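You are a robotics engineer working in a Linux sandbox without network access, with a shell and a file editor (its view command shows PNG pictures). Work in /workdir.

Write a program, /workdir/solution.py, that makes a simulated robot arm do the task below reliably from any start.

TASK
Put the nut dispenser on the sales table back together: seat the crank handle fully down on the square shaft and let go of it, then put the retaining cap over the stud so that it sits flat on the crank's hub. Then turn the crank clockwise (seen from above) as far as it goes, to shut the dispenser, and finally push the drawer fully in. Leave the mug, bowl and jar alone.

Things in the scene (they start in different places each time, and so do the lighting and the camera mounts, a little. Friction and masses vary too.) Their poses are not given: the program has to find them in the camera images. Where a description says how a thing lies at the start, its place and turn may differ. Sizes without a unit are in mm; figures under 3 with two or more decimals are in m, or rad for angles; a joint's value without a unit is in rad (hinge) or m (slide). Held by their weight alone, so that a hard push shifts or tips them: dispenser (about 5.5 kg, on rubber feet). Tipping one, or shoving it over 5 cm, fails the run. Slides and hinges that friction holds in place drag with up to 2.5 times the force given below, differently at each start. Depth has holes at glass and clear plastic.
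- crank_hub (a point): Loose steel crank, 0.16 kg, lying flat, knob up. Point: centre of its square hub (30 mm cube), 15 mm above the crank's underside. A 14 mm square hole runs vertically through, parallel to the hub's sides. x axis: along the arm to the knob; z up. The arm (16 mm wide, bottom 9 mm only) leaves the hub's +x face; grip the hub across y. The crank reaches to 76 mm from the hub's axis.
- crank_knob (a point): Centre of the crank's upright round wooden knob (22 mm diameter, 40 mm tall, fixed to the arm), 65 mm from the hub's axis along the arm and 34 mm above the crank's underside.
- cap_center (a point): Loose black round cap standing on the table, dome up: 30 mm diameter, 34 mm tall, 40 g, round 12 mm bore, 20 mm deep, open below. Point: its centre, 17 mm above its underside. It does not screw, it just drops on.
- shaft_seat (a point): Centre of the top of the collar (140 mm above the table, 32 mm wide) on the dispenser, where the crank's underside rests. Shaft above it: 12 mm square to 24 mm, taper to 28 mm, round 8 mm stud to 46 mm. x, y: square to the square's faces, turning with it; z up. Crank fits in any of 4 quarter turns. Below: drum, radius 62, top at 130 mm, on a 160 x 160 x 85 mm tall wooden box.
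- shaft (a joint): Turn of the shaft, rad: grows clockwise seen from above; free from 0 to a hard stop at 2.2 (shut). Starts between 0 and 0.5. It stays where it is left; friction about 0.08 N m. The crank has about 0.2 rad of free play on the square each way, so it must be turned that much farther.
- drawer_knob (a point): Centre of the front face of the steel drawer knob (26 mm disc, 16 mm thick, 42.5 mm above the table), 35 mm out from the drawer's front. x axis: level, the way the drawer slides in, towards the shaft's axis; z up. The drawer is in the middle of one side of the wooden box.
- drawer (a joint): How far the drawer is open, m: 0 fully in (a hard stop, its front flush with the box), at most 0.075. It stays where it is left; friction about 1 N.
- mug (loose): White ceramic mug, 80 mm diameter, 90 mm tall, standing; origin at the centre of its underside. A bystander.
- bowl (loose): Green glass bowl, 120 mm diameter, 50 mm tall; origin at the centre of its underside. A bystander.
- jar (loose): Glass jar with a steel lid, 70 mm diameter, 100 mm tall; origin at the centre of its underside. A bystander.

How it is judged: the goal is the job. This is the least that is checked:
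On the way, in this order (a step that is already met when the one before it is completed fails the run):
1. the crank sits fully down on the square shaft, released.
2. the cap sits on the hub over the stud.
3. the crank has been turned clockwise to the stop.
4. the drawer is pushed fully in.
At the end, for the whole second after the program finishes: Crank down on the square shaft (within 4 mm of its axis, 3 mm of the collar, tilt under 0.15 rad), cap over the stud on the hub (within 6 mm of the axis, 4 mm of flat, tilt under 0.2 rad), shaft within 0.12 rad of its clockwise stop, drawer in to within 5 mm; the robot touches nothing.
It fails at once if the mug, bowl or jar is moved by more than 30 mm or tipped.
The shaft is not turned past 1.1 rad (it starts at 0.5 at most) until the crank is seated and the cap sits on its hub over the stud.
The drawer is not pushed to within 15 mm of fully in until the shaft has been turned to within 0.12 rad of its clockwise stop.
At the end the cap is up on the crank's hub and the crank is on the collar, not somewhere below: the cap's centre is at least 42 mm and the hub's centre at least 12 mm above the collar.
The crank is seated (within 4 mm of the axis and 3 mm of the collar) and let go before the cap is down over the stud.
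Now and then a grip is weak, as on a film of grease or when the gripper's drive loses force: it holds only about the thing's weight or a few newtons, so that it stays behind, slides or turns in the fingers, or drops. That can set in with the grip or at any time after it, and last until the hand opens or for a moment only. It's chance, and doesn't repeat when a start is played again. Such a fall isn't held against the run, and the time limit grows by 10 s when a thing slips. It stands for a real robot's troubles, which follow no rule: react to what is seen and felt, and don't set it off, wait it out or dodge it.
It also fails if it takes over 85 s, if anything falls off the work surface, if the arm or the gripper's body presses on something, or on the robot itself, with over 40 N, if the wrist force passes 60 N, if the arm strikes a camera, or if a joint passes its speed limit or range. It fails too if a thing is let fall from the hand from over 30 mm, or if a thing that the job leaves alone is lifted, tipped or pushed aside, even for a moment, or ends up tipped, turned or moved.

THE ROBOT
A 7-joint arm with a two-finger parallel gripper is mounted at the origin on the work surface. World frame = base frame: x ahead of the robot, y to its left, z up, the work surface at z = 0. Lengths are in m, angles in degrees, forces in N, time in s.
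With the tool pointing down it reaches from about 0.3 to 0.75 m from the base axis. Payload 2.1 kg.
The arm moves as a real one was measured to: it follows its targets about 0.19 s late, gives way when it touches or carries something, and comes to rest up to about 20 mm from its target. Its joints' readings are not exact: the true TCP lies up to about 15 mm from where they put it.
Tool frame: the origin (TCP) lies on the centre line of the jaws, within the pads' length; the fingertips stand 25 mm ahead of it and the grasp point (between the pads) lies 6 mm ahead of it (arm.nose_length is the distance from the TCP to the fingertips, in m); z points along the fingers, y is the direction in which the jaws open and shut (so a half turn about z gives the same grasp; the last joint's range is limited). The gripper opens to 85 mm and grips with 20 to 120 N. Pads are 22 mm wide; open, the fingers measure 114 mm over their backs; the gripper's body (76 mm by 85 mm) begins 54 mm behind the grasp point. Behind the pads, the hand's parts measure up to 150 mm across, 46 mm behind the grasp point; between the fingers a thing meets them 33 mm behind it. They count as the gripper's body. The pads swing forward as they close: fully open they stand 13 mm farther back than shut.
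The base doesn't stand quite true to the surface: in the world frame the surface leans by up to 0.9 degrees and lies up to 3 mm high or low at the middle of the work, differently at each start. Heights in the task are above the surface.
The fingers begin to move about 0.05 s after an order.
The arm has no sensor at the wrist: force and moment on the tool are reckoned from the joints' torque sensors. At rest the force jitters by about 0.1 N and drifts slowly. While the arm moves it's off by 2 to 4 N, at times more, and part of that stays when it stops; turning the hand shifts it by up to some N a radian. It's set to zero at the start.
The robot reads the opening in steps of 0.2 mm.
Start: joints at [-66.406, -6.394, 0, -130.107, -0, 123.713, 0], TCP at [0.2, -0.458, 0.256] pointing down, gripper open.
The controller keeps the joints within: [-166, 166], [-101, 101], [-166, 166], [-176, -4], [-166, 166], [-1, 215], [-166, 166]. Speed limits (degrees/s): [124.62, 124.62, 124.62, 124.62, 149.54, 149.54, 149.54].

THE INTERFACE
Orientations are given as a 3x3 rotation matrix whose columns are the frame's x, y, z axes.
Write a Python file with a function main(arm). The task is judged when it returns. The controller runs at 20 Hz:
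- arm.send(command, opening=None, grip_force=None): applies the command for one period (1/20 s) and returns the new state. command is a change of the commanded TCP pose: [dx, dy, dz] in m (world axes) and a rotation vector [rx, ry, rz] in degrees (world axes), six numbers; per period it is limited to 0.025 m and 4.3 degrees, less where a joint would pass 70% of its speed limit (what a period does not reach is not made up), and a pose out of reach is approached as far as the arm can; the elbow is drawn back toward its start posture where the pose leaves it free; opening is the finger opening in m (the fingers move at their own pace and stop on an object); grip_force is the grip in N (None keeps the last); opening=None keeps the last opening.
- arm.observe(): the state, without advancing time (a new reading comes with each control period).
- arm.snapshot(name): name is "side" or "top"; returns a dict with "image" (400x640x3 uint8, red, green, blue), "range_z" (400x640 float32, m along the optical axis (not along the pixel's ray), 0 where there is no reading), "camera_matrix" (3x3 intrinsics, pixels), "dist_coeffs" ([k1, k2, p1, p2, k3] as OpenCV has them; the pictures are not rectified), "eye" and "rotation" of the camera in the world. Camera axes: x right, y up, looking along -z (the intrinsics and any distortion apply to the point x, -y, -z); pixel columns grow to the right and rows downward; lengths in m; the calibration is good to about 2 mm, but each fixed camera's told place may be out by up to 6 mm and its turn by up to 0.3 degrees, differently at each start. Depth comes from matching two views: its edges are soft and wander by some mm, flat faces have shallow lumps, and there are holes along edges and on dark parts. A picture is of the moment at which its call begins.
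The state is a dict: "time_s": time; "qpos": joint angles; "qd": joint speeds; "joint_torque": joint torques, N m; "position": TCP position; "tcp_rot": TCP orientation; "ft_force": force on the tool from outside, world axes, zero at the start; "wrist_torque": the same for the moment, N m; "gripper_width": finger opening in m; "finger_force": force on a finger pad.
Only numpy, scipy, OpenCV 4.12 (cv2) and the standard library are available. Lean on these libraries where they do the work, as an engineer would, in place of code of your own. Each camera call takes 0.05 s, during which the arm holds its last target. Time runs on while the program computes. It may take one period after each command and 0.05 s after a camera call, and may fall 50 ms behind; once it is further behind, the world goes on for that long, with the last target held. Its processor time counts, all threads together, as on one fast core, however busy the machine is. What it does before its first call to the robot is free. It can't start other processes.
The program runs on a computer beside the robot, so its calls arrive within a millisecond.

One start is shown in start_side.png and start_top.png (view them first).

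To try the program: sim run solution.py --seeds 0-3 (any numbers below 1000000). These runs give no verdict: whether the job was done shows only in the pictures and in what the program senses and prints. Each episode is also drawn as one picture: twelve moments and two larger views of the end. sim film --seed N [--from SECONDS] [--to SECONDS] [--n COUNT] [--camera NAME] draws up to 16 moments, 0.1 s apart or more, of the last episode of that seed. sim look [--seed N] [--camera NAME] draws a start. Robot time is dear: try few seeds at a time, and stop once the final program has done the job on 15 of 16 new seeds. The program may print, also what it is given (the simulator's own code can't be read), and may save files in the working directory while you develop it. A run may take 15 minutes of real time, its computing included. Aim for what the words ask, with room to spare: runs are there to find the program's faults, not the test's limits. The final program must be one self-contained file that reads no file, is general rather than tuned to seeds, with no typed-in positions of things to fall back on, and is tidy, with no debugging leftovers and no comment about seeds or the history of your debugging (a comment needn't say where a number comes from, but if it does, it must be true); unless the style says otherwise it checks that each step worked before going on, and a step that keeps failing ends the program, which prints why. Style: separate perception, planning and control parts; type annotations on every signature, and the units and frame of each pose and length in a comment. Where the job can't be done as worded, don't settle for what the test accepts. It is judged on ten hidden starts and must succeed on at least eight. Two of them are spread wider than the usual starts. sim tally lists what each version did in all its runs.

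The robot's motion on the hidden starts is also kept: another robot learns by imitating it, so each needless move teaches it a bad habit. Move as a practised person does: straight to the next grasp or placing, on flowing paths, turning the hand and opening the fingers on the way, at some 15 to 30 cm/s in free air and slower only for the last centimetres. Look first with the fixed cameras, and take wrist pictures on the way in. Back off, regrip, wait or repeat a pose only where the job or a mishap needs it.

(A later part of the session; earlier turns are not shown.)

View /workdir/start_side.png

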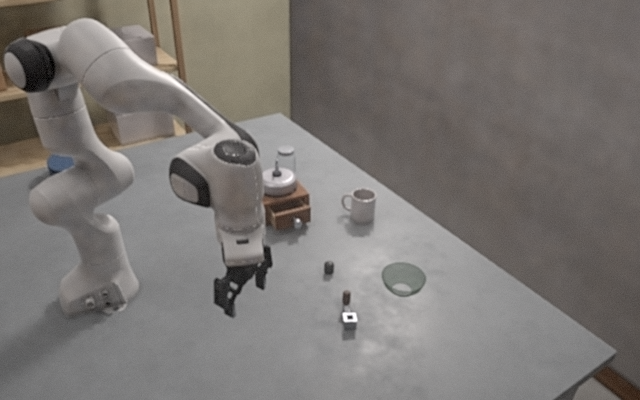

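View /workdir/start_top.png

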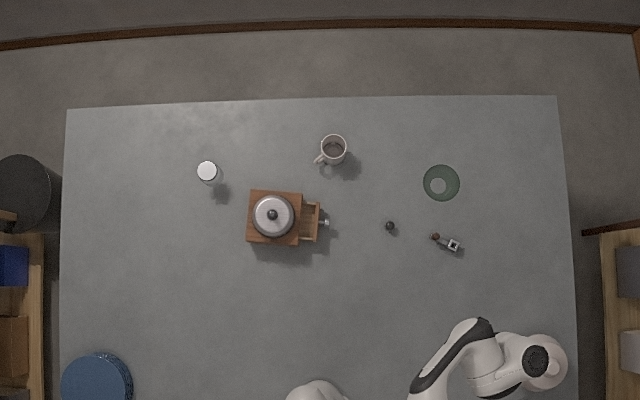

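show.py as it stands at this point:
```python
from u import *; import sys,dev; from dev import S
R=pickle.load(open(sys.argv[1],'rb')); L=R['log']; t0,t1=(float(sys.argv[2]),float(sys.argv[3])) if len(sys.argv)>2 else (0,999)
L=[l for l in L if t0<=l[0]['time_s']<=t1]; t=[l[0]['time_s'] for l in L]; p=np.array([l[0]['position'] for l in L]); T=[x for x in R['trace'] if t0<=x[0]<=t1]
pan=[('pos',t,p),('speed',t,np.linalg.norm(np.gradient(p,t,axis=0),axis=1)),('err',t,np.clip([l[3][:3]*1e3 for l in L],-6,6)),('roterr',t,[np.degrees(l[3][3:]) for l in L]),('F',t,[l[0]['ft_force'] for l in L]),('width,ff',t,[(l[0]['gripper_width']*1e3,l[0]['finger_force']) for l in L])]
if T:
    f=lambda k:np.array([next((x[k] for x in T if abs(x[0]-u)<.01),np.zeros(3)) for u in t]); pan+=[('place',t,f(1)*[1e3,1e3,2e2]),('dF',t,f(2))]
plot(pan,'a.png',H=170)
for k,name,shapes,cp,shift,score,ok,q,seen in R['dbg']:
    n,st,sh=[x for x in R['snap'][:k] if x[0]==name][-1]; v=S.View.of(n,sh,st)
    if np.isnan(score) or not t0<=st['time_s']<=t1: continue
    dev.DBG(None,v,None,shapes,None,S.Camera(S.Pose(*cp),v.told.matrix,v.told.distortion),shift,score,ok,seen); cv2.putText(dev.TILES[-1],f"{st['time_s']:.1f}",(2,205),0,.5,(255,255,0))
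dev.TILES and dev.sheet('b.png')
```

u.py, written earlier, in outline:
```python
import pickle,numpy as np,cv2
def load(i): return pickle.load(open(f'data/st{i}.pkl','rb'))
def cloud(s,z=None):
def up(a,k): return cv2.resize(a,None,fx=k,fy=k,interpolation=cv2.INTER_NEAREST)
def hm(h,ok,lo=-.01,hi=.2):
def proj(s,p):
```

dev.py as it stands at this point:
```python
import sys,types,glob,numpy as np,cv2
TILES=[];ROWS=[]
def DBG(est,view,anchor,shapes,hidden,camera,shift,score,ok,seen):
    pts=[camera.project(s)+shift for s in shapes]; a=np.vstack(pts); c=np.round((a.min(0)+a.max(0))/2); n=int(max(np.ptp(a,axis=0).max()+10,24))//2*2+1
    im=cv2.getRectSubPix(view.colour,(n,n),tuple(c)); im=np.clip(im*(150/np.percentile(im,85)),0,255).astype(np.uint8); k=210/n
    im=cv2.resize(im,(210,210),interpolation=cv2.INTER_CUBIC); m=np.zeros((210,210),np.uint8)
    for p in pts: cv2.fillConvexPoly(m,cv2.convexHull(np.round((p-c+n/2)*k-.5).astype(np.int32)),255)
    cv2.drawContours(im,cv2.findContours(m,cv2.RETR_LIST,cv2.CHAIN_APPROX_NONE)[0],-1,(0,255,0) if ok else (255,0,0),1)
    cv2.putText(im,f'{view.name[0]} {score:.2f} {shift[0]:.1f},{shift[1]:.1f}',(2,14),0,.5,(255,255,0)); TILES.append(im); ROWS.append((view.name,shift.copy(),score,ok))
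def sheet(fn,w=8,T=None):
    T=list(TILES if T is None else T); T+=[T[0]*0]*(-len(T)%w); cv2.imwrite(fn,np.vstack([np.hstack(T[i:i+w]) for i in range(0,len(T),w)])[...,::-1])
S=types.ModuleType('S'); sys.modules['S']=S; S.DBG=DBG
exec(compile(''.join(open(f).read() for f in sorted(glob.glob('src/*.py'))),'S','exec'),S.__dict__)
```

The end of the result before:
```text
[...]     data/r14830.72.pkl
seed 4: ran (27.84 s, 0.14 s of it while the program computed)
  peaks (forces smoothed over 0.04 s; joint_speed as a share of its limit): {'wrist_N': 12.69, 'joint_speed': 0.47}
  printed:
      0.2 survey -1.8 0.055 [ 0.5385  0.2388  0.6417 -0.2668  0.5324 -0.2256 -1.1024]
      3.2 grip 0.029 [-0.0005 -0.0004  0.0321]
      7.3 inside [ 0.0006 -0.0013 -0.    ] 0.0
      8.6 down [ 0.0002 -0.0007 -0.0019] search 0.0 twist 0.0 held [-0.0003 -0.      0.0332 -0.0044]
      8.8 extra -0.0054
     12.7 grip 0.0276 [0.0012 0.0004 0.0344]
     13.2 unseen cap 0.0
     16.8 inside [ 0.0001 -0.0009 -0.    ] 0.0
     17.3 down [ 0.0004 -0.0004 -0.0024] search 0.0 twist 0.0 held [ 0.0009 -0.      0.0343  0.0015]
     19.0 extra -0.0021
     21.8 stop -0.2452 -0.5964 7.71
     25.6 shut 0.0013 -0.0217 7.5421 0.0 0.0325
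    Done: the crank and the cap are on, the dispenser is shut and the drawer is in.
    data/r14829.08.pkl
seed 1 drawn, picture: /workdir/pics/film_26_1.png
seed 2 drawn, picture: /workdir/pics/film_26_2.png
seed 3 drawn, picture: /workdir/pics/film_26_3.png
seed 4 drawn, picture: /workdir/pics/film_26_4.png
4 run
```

```bash
cd /workdir; python3 show.py data/r14842.02.pkl; cp a.png c.png; cp b.png d.png; python3 show.py data/r14831.67.pkl
```

View /workdir/c.png

View /workdir/d.png

View /workdir/b.png

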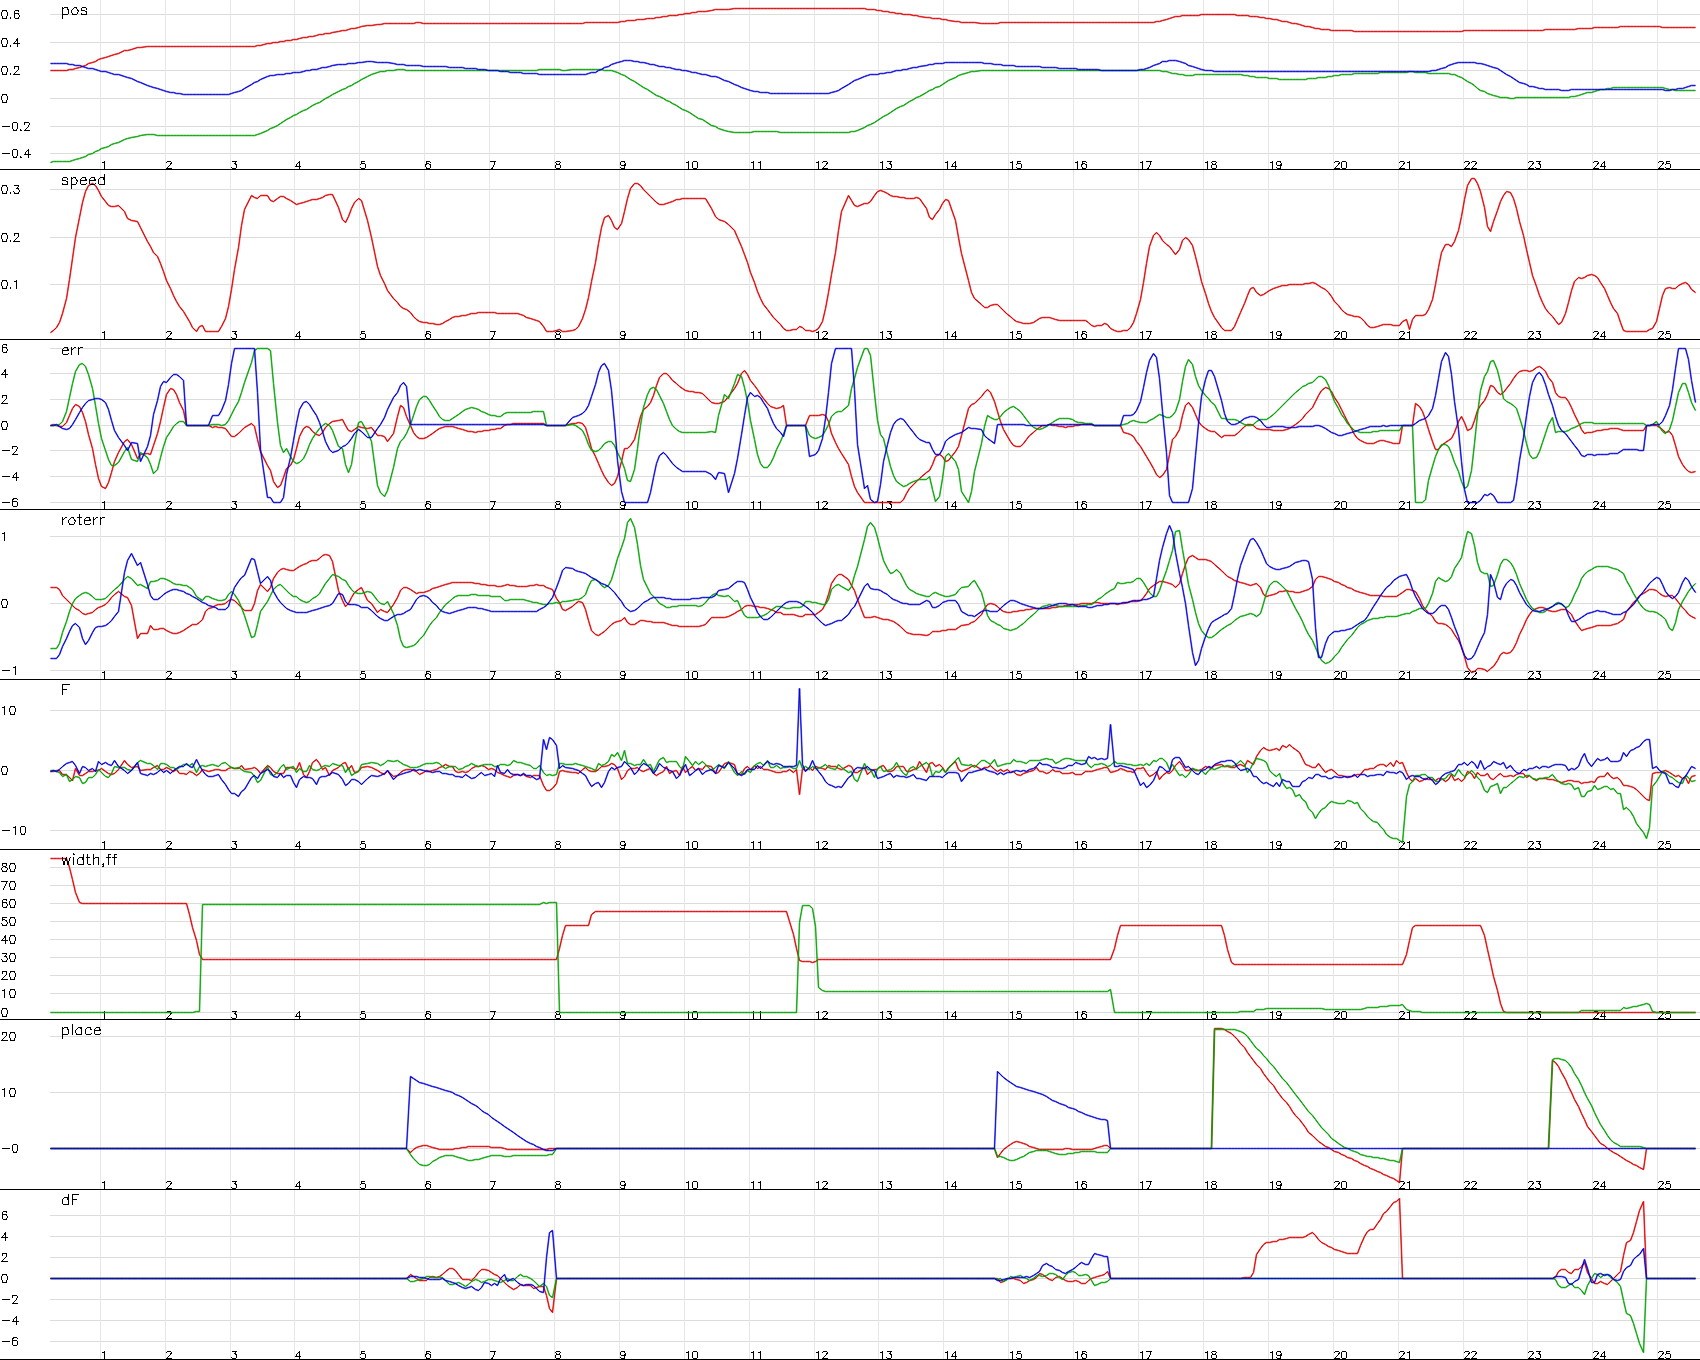

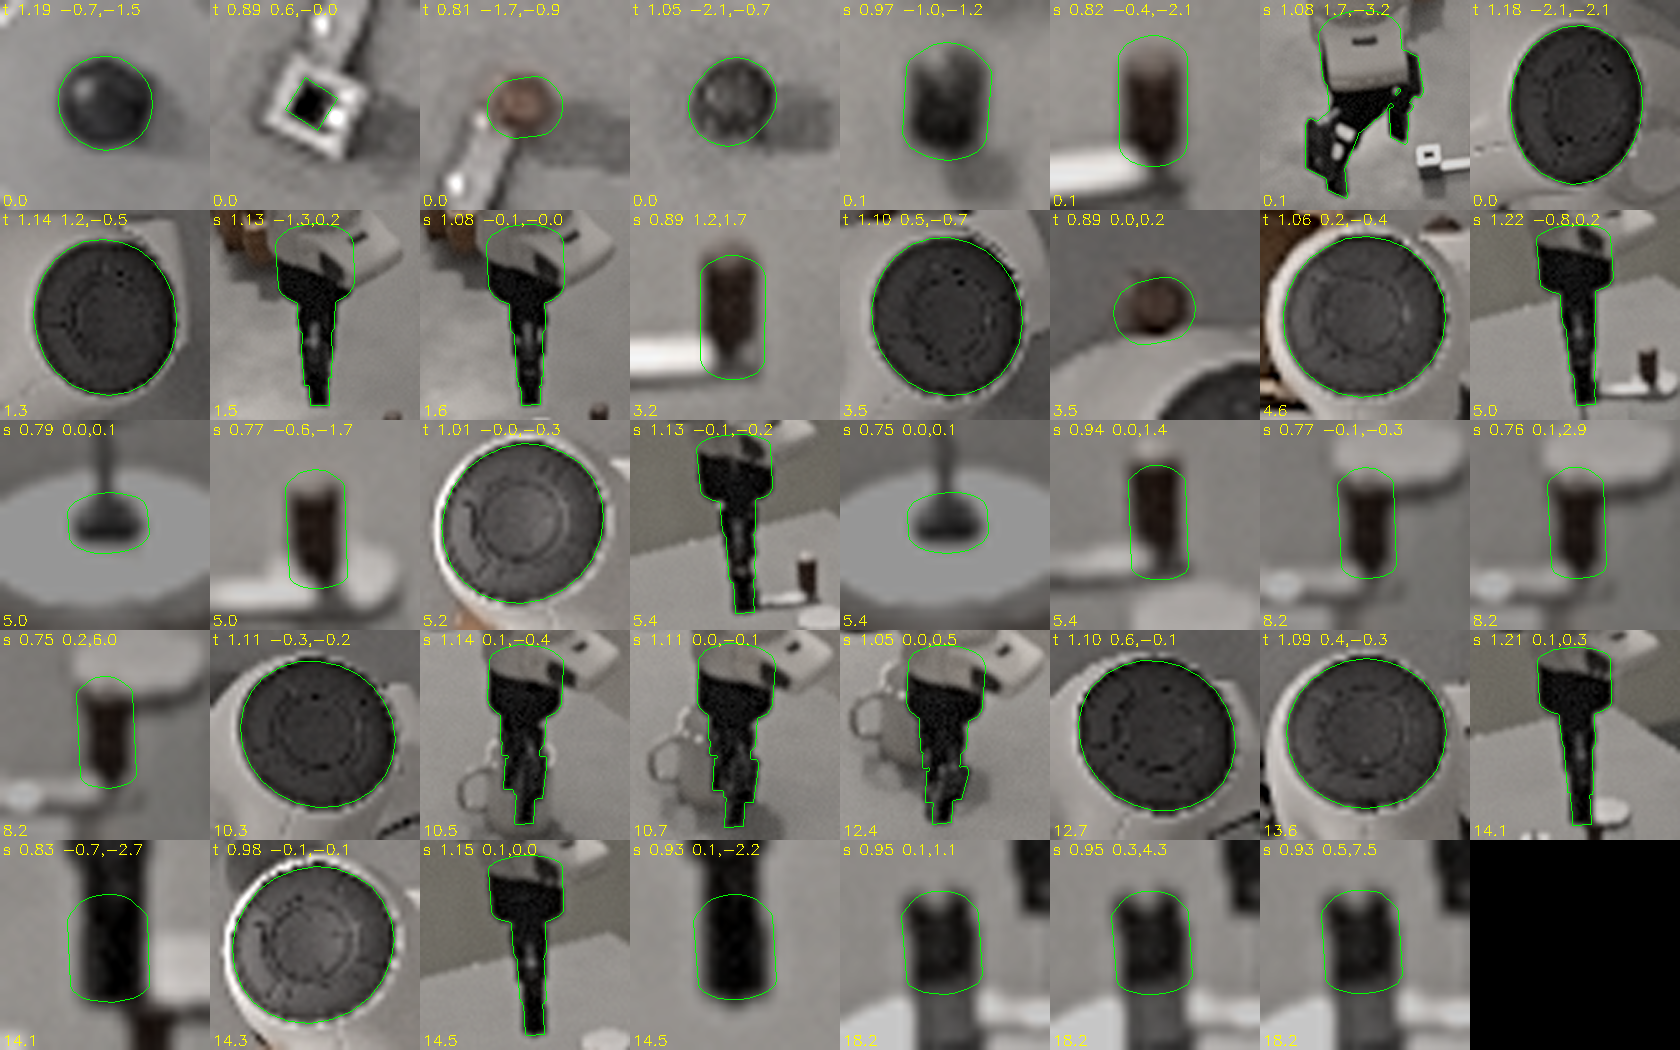

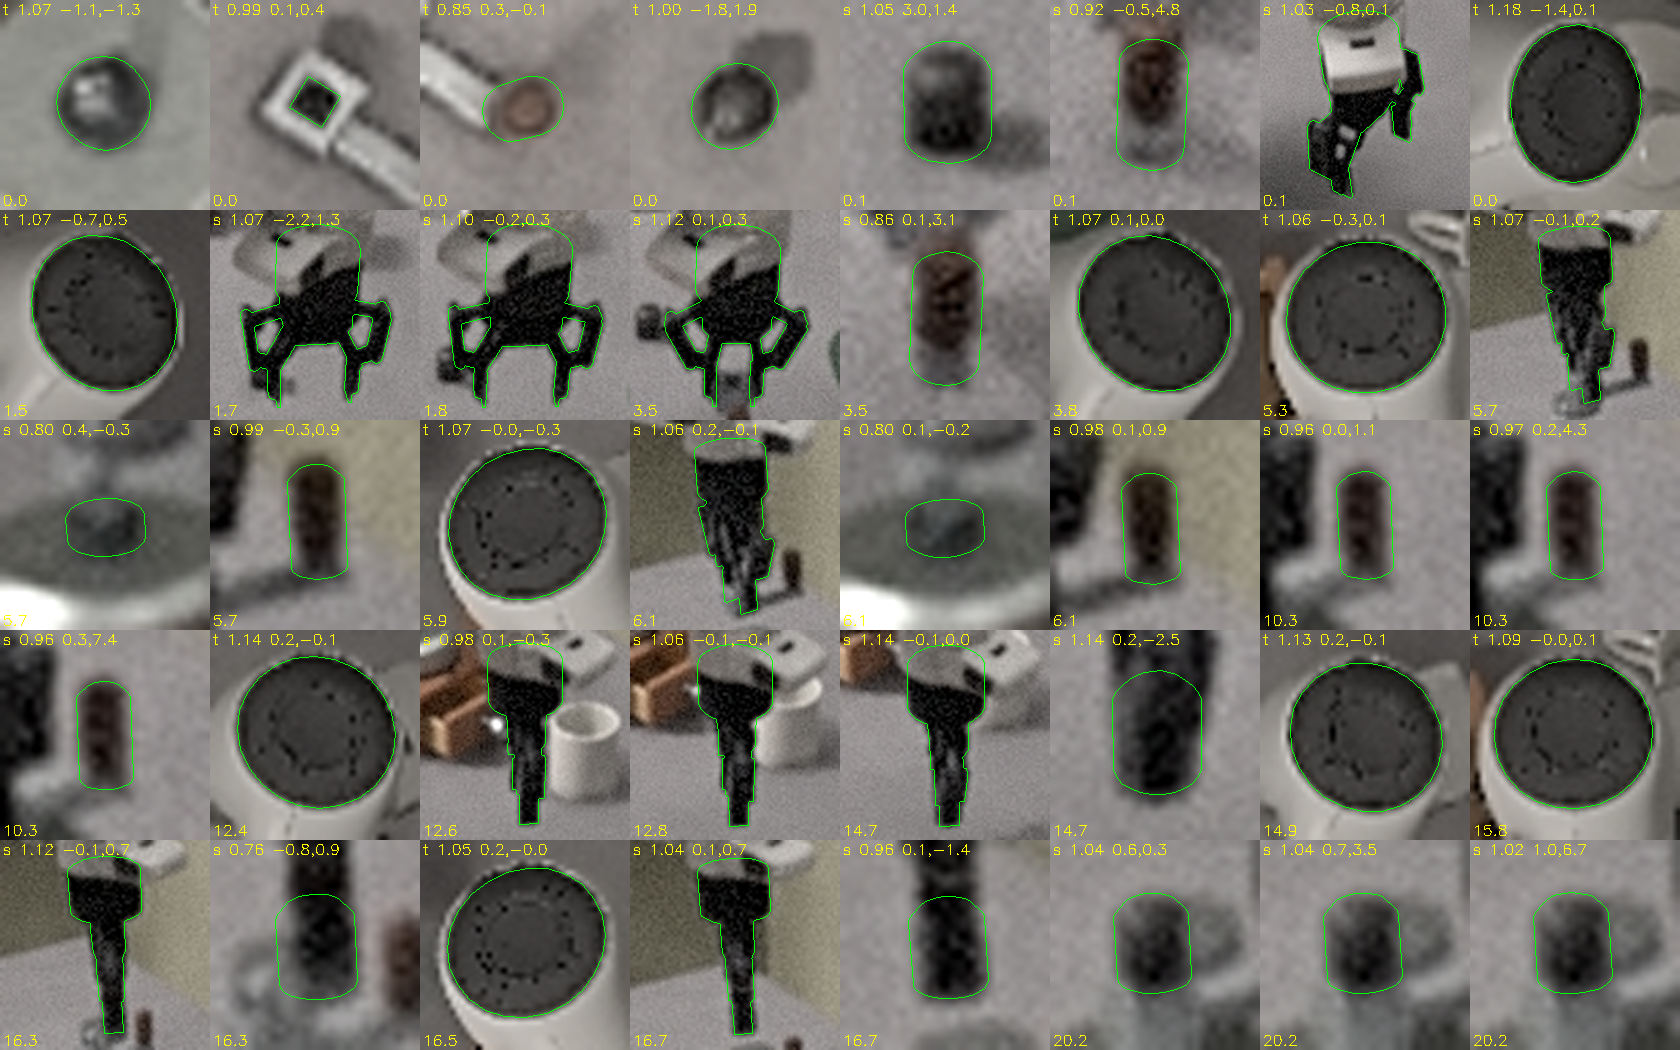

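```bash
cd /workdir; cat > t9.py <<'E'
from u import *; from dev import *
R=pickle.load(open('data/r14420.83.pkl','rb')); print([(round(l[0]['gripper_width']*1e3,1),round(l[0]['finger_force'])) for l in R['log'][-22:]])
out={}
for i in range(16):
    d=load(i); top,side=[S.View.of(n,d[n][0],d['state']) for n in('top','side')]; sc=S.Scene(top,side); e=sc.estimate
    for nm,v in (('s',side),('t',top)):
      sh=[e.camera(v).project(e.standing(e.CRANK).apply(S.KNOB_SHAPE))]
      for k in (0,2,4,7,20):
        im=v.brightness-k*(v.colour[...,0]-v.colour[...,1]); s,c=S.match_outline(im,sh,5,noise=2.5*(1+k/4)); out.setdefault((nm,k),[]).append([*s,c])
for k,v in out.items(): v=np.array(v); print(k,v.mean(0),v.std(0),abs(v[:,1]).max().round(2),v[:,2].min().round(2))
E
python3 t9.py
```

```text
[(59.9, 0), (59.9, 0), (59.9, 0), (59.9, 0), (54.1, 0), (46.9, 0), (39.3, 0), (31.8, 0), (29.0, 61), (29.0, 61), (29.0, 61), (29.0, 63), (29.0, 63), (29.8, 12), (29.8, 7), (29.8, 6), (29.8, 6), (29.8, 6), (29.8, 5), (29.8, 4), (29.8, 3), (15.7, 0)]
('s', 0) [0.082  0.8332 0.9502] [0.1411 1.7999 0.0744] 4.24 0.77
('s', 2) [0.0771 0.3789 0.9759] [0.1538 1.7919 0.0776] 4.1 0.79
('s', 4) [ 0.0893 -0.31    0.9928] [0.1924 1.1883 0.0759] 3.45 0.8
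('s', 7) [ 0.0694 -0.3527  1.0054] [0.2086 1.1661 0.0765] 3.37 0.81
('s', 20) [ 0.0574 -0.7684  1.0023] [0.2663 0.6907 0.0841] 2.23 0.83
('t', 0) [-0.0042  0.0271  0.9206] [0.2005 0.2013 0.0704] 0.51 0.8
('t', 2) [0.0294 0.0061 1.0004] [0.1891 0.177  0.0637] 0.44 0.87
('t', 4) [ 0.0581 -0.0102  1.0422] [0.1883 0.175  0.0585] 0.4 0.92
('t', 7) [ 0.0809 -0.0285  1.0731] [0.2073 0.1833 0.0512] 0.42 0.97
('t', 20) [ 0.1453 -0.0799  1.095 ] [0.2903 0.2428 0.039 ] 0.56 1.0
```

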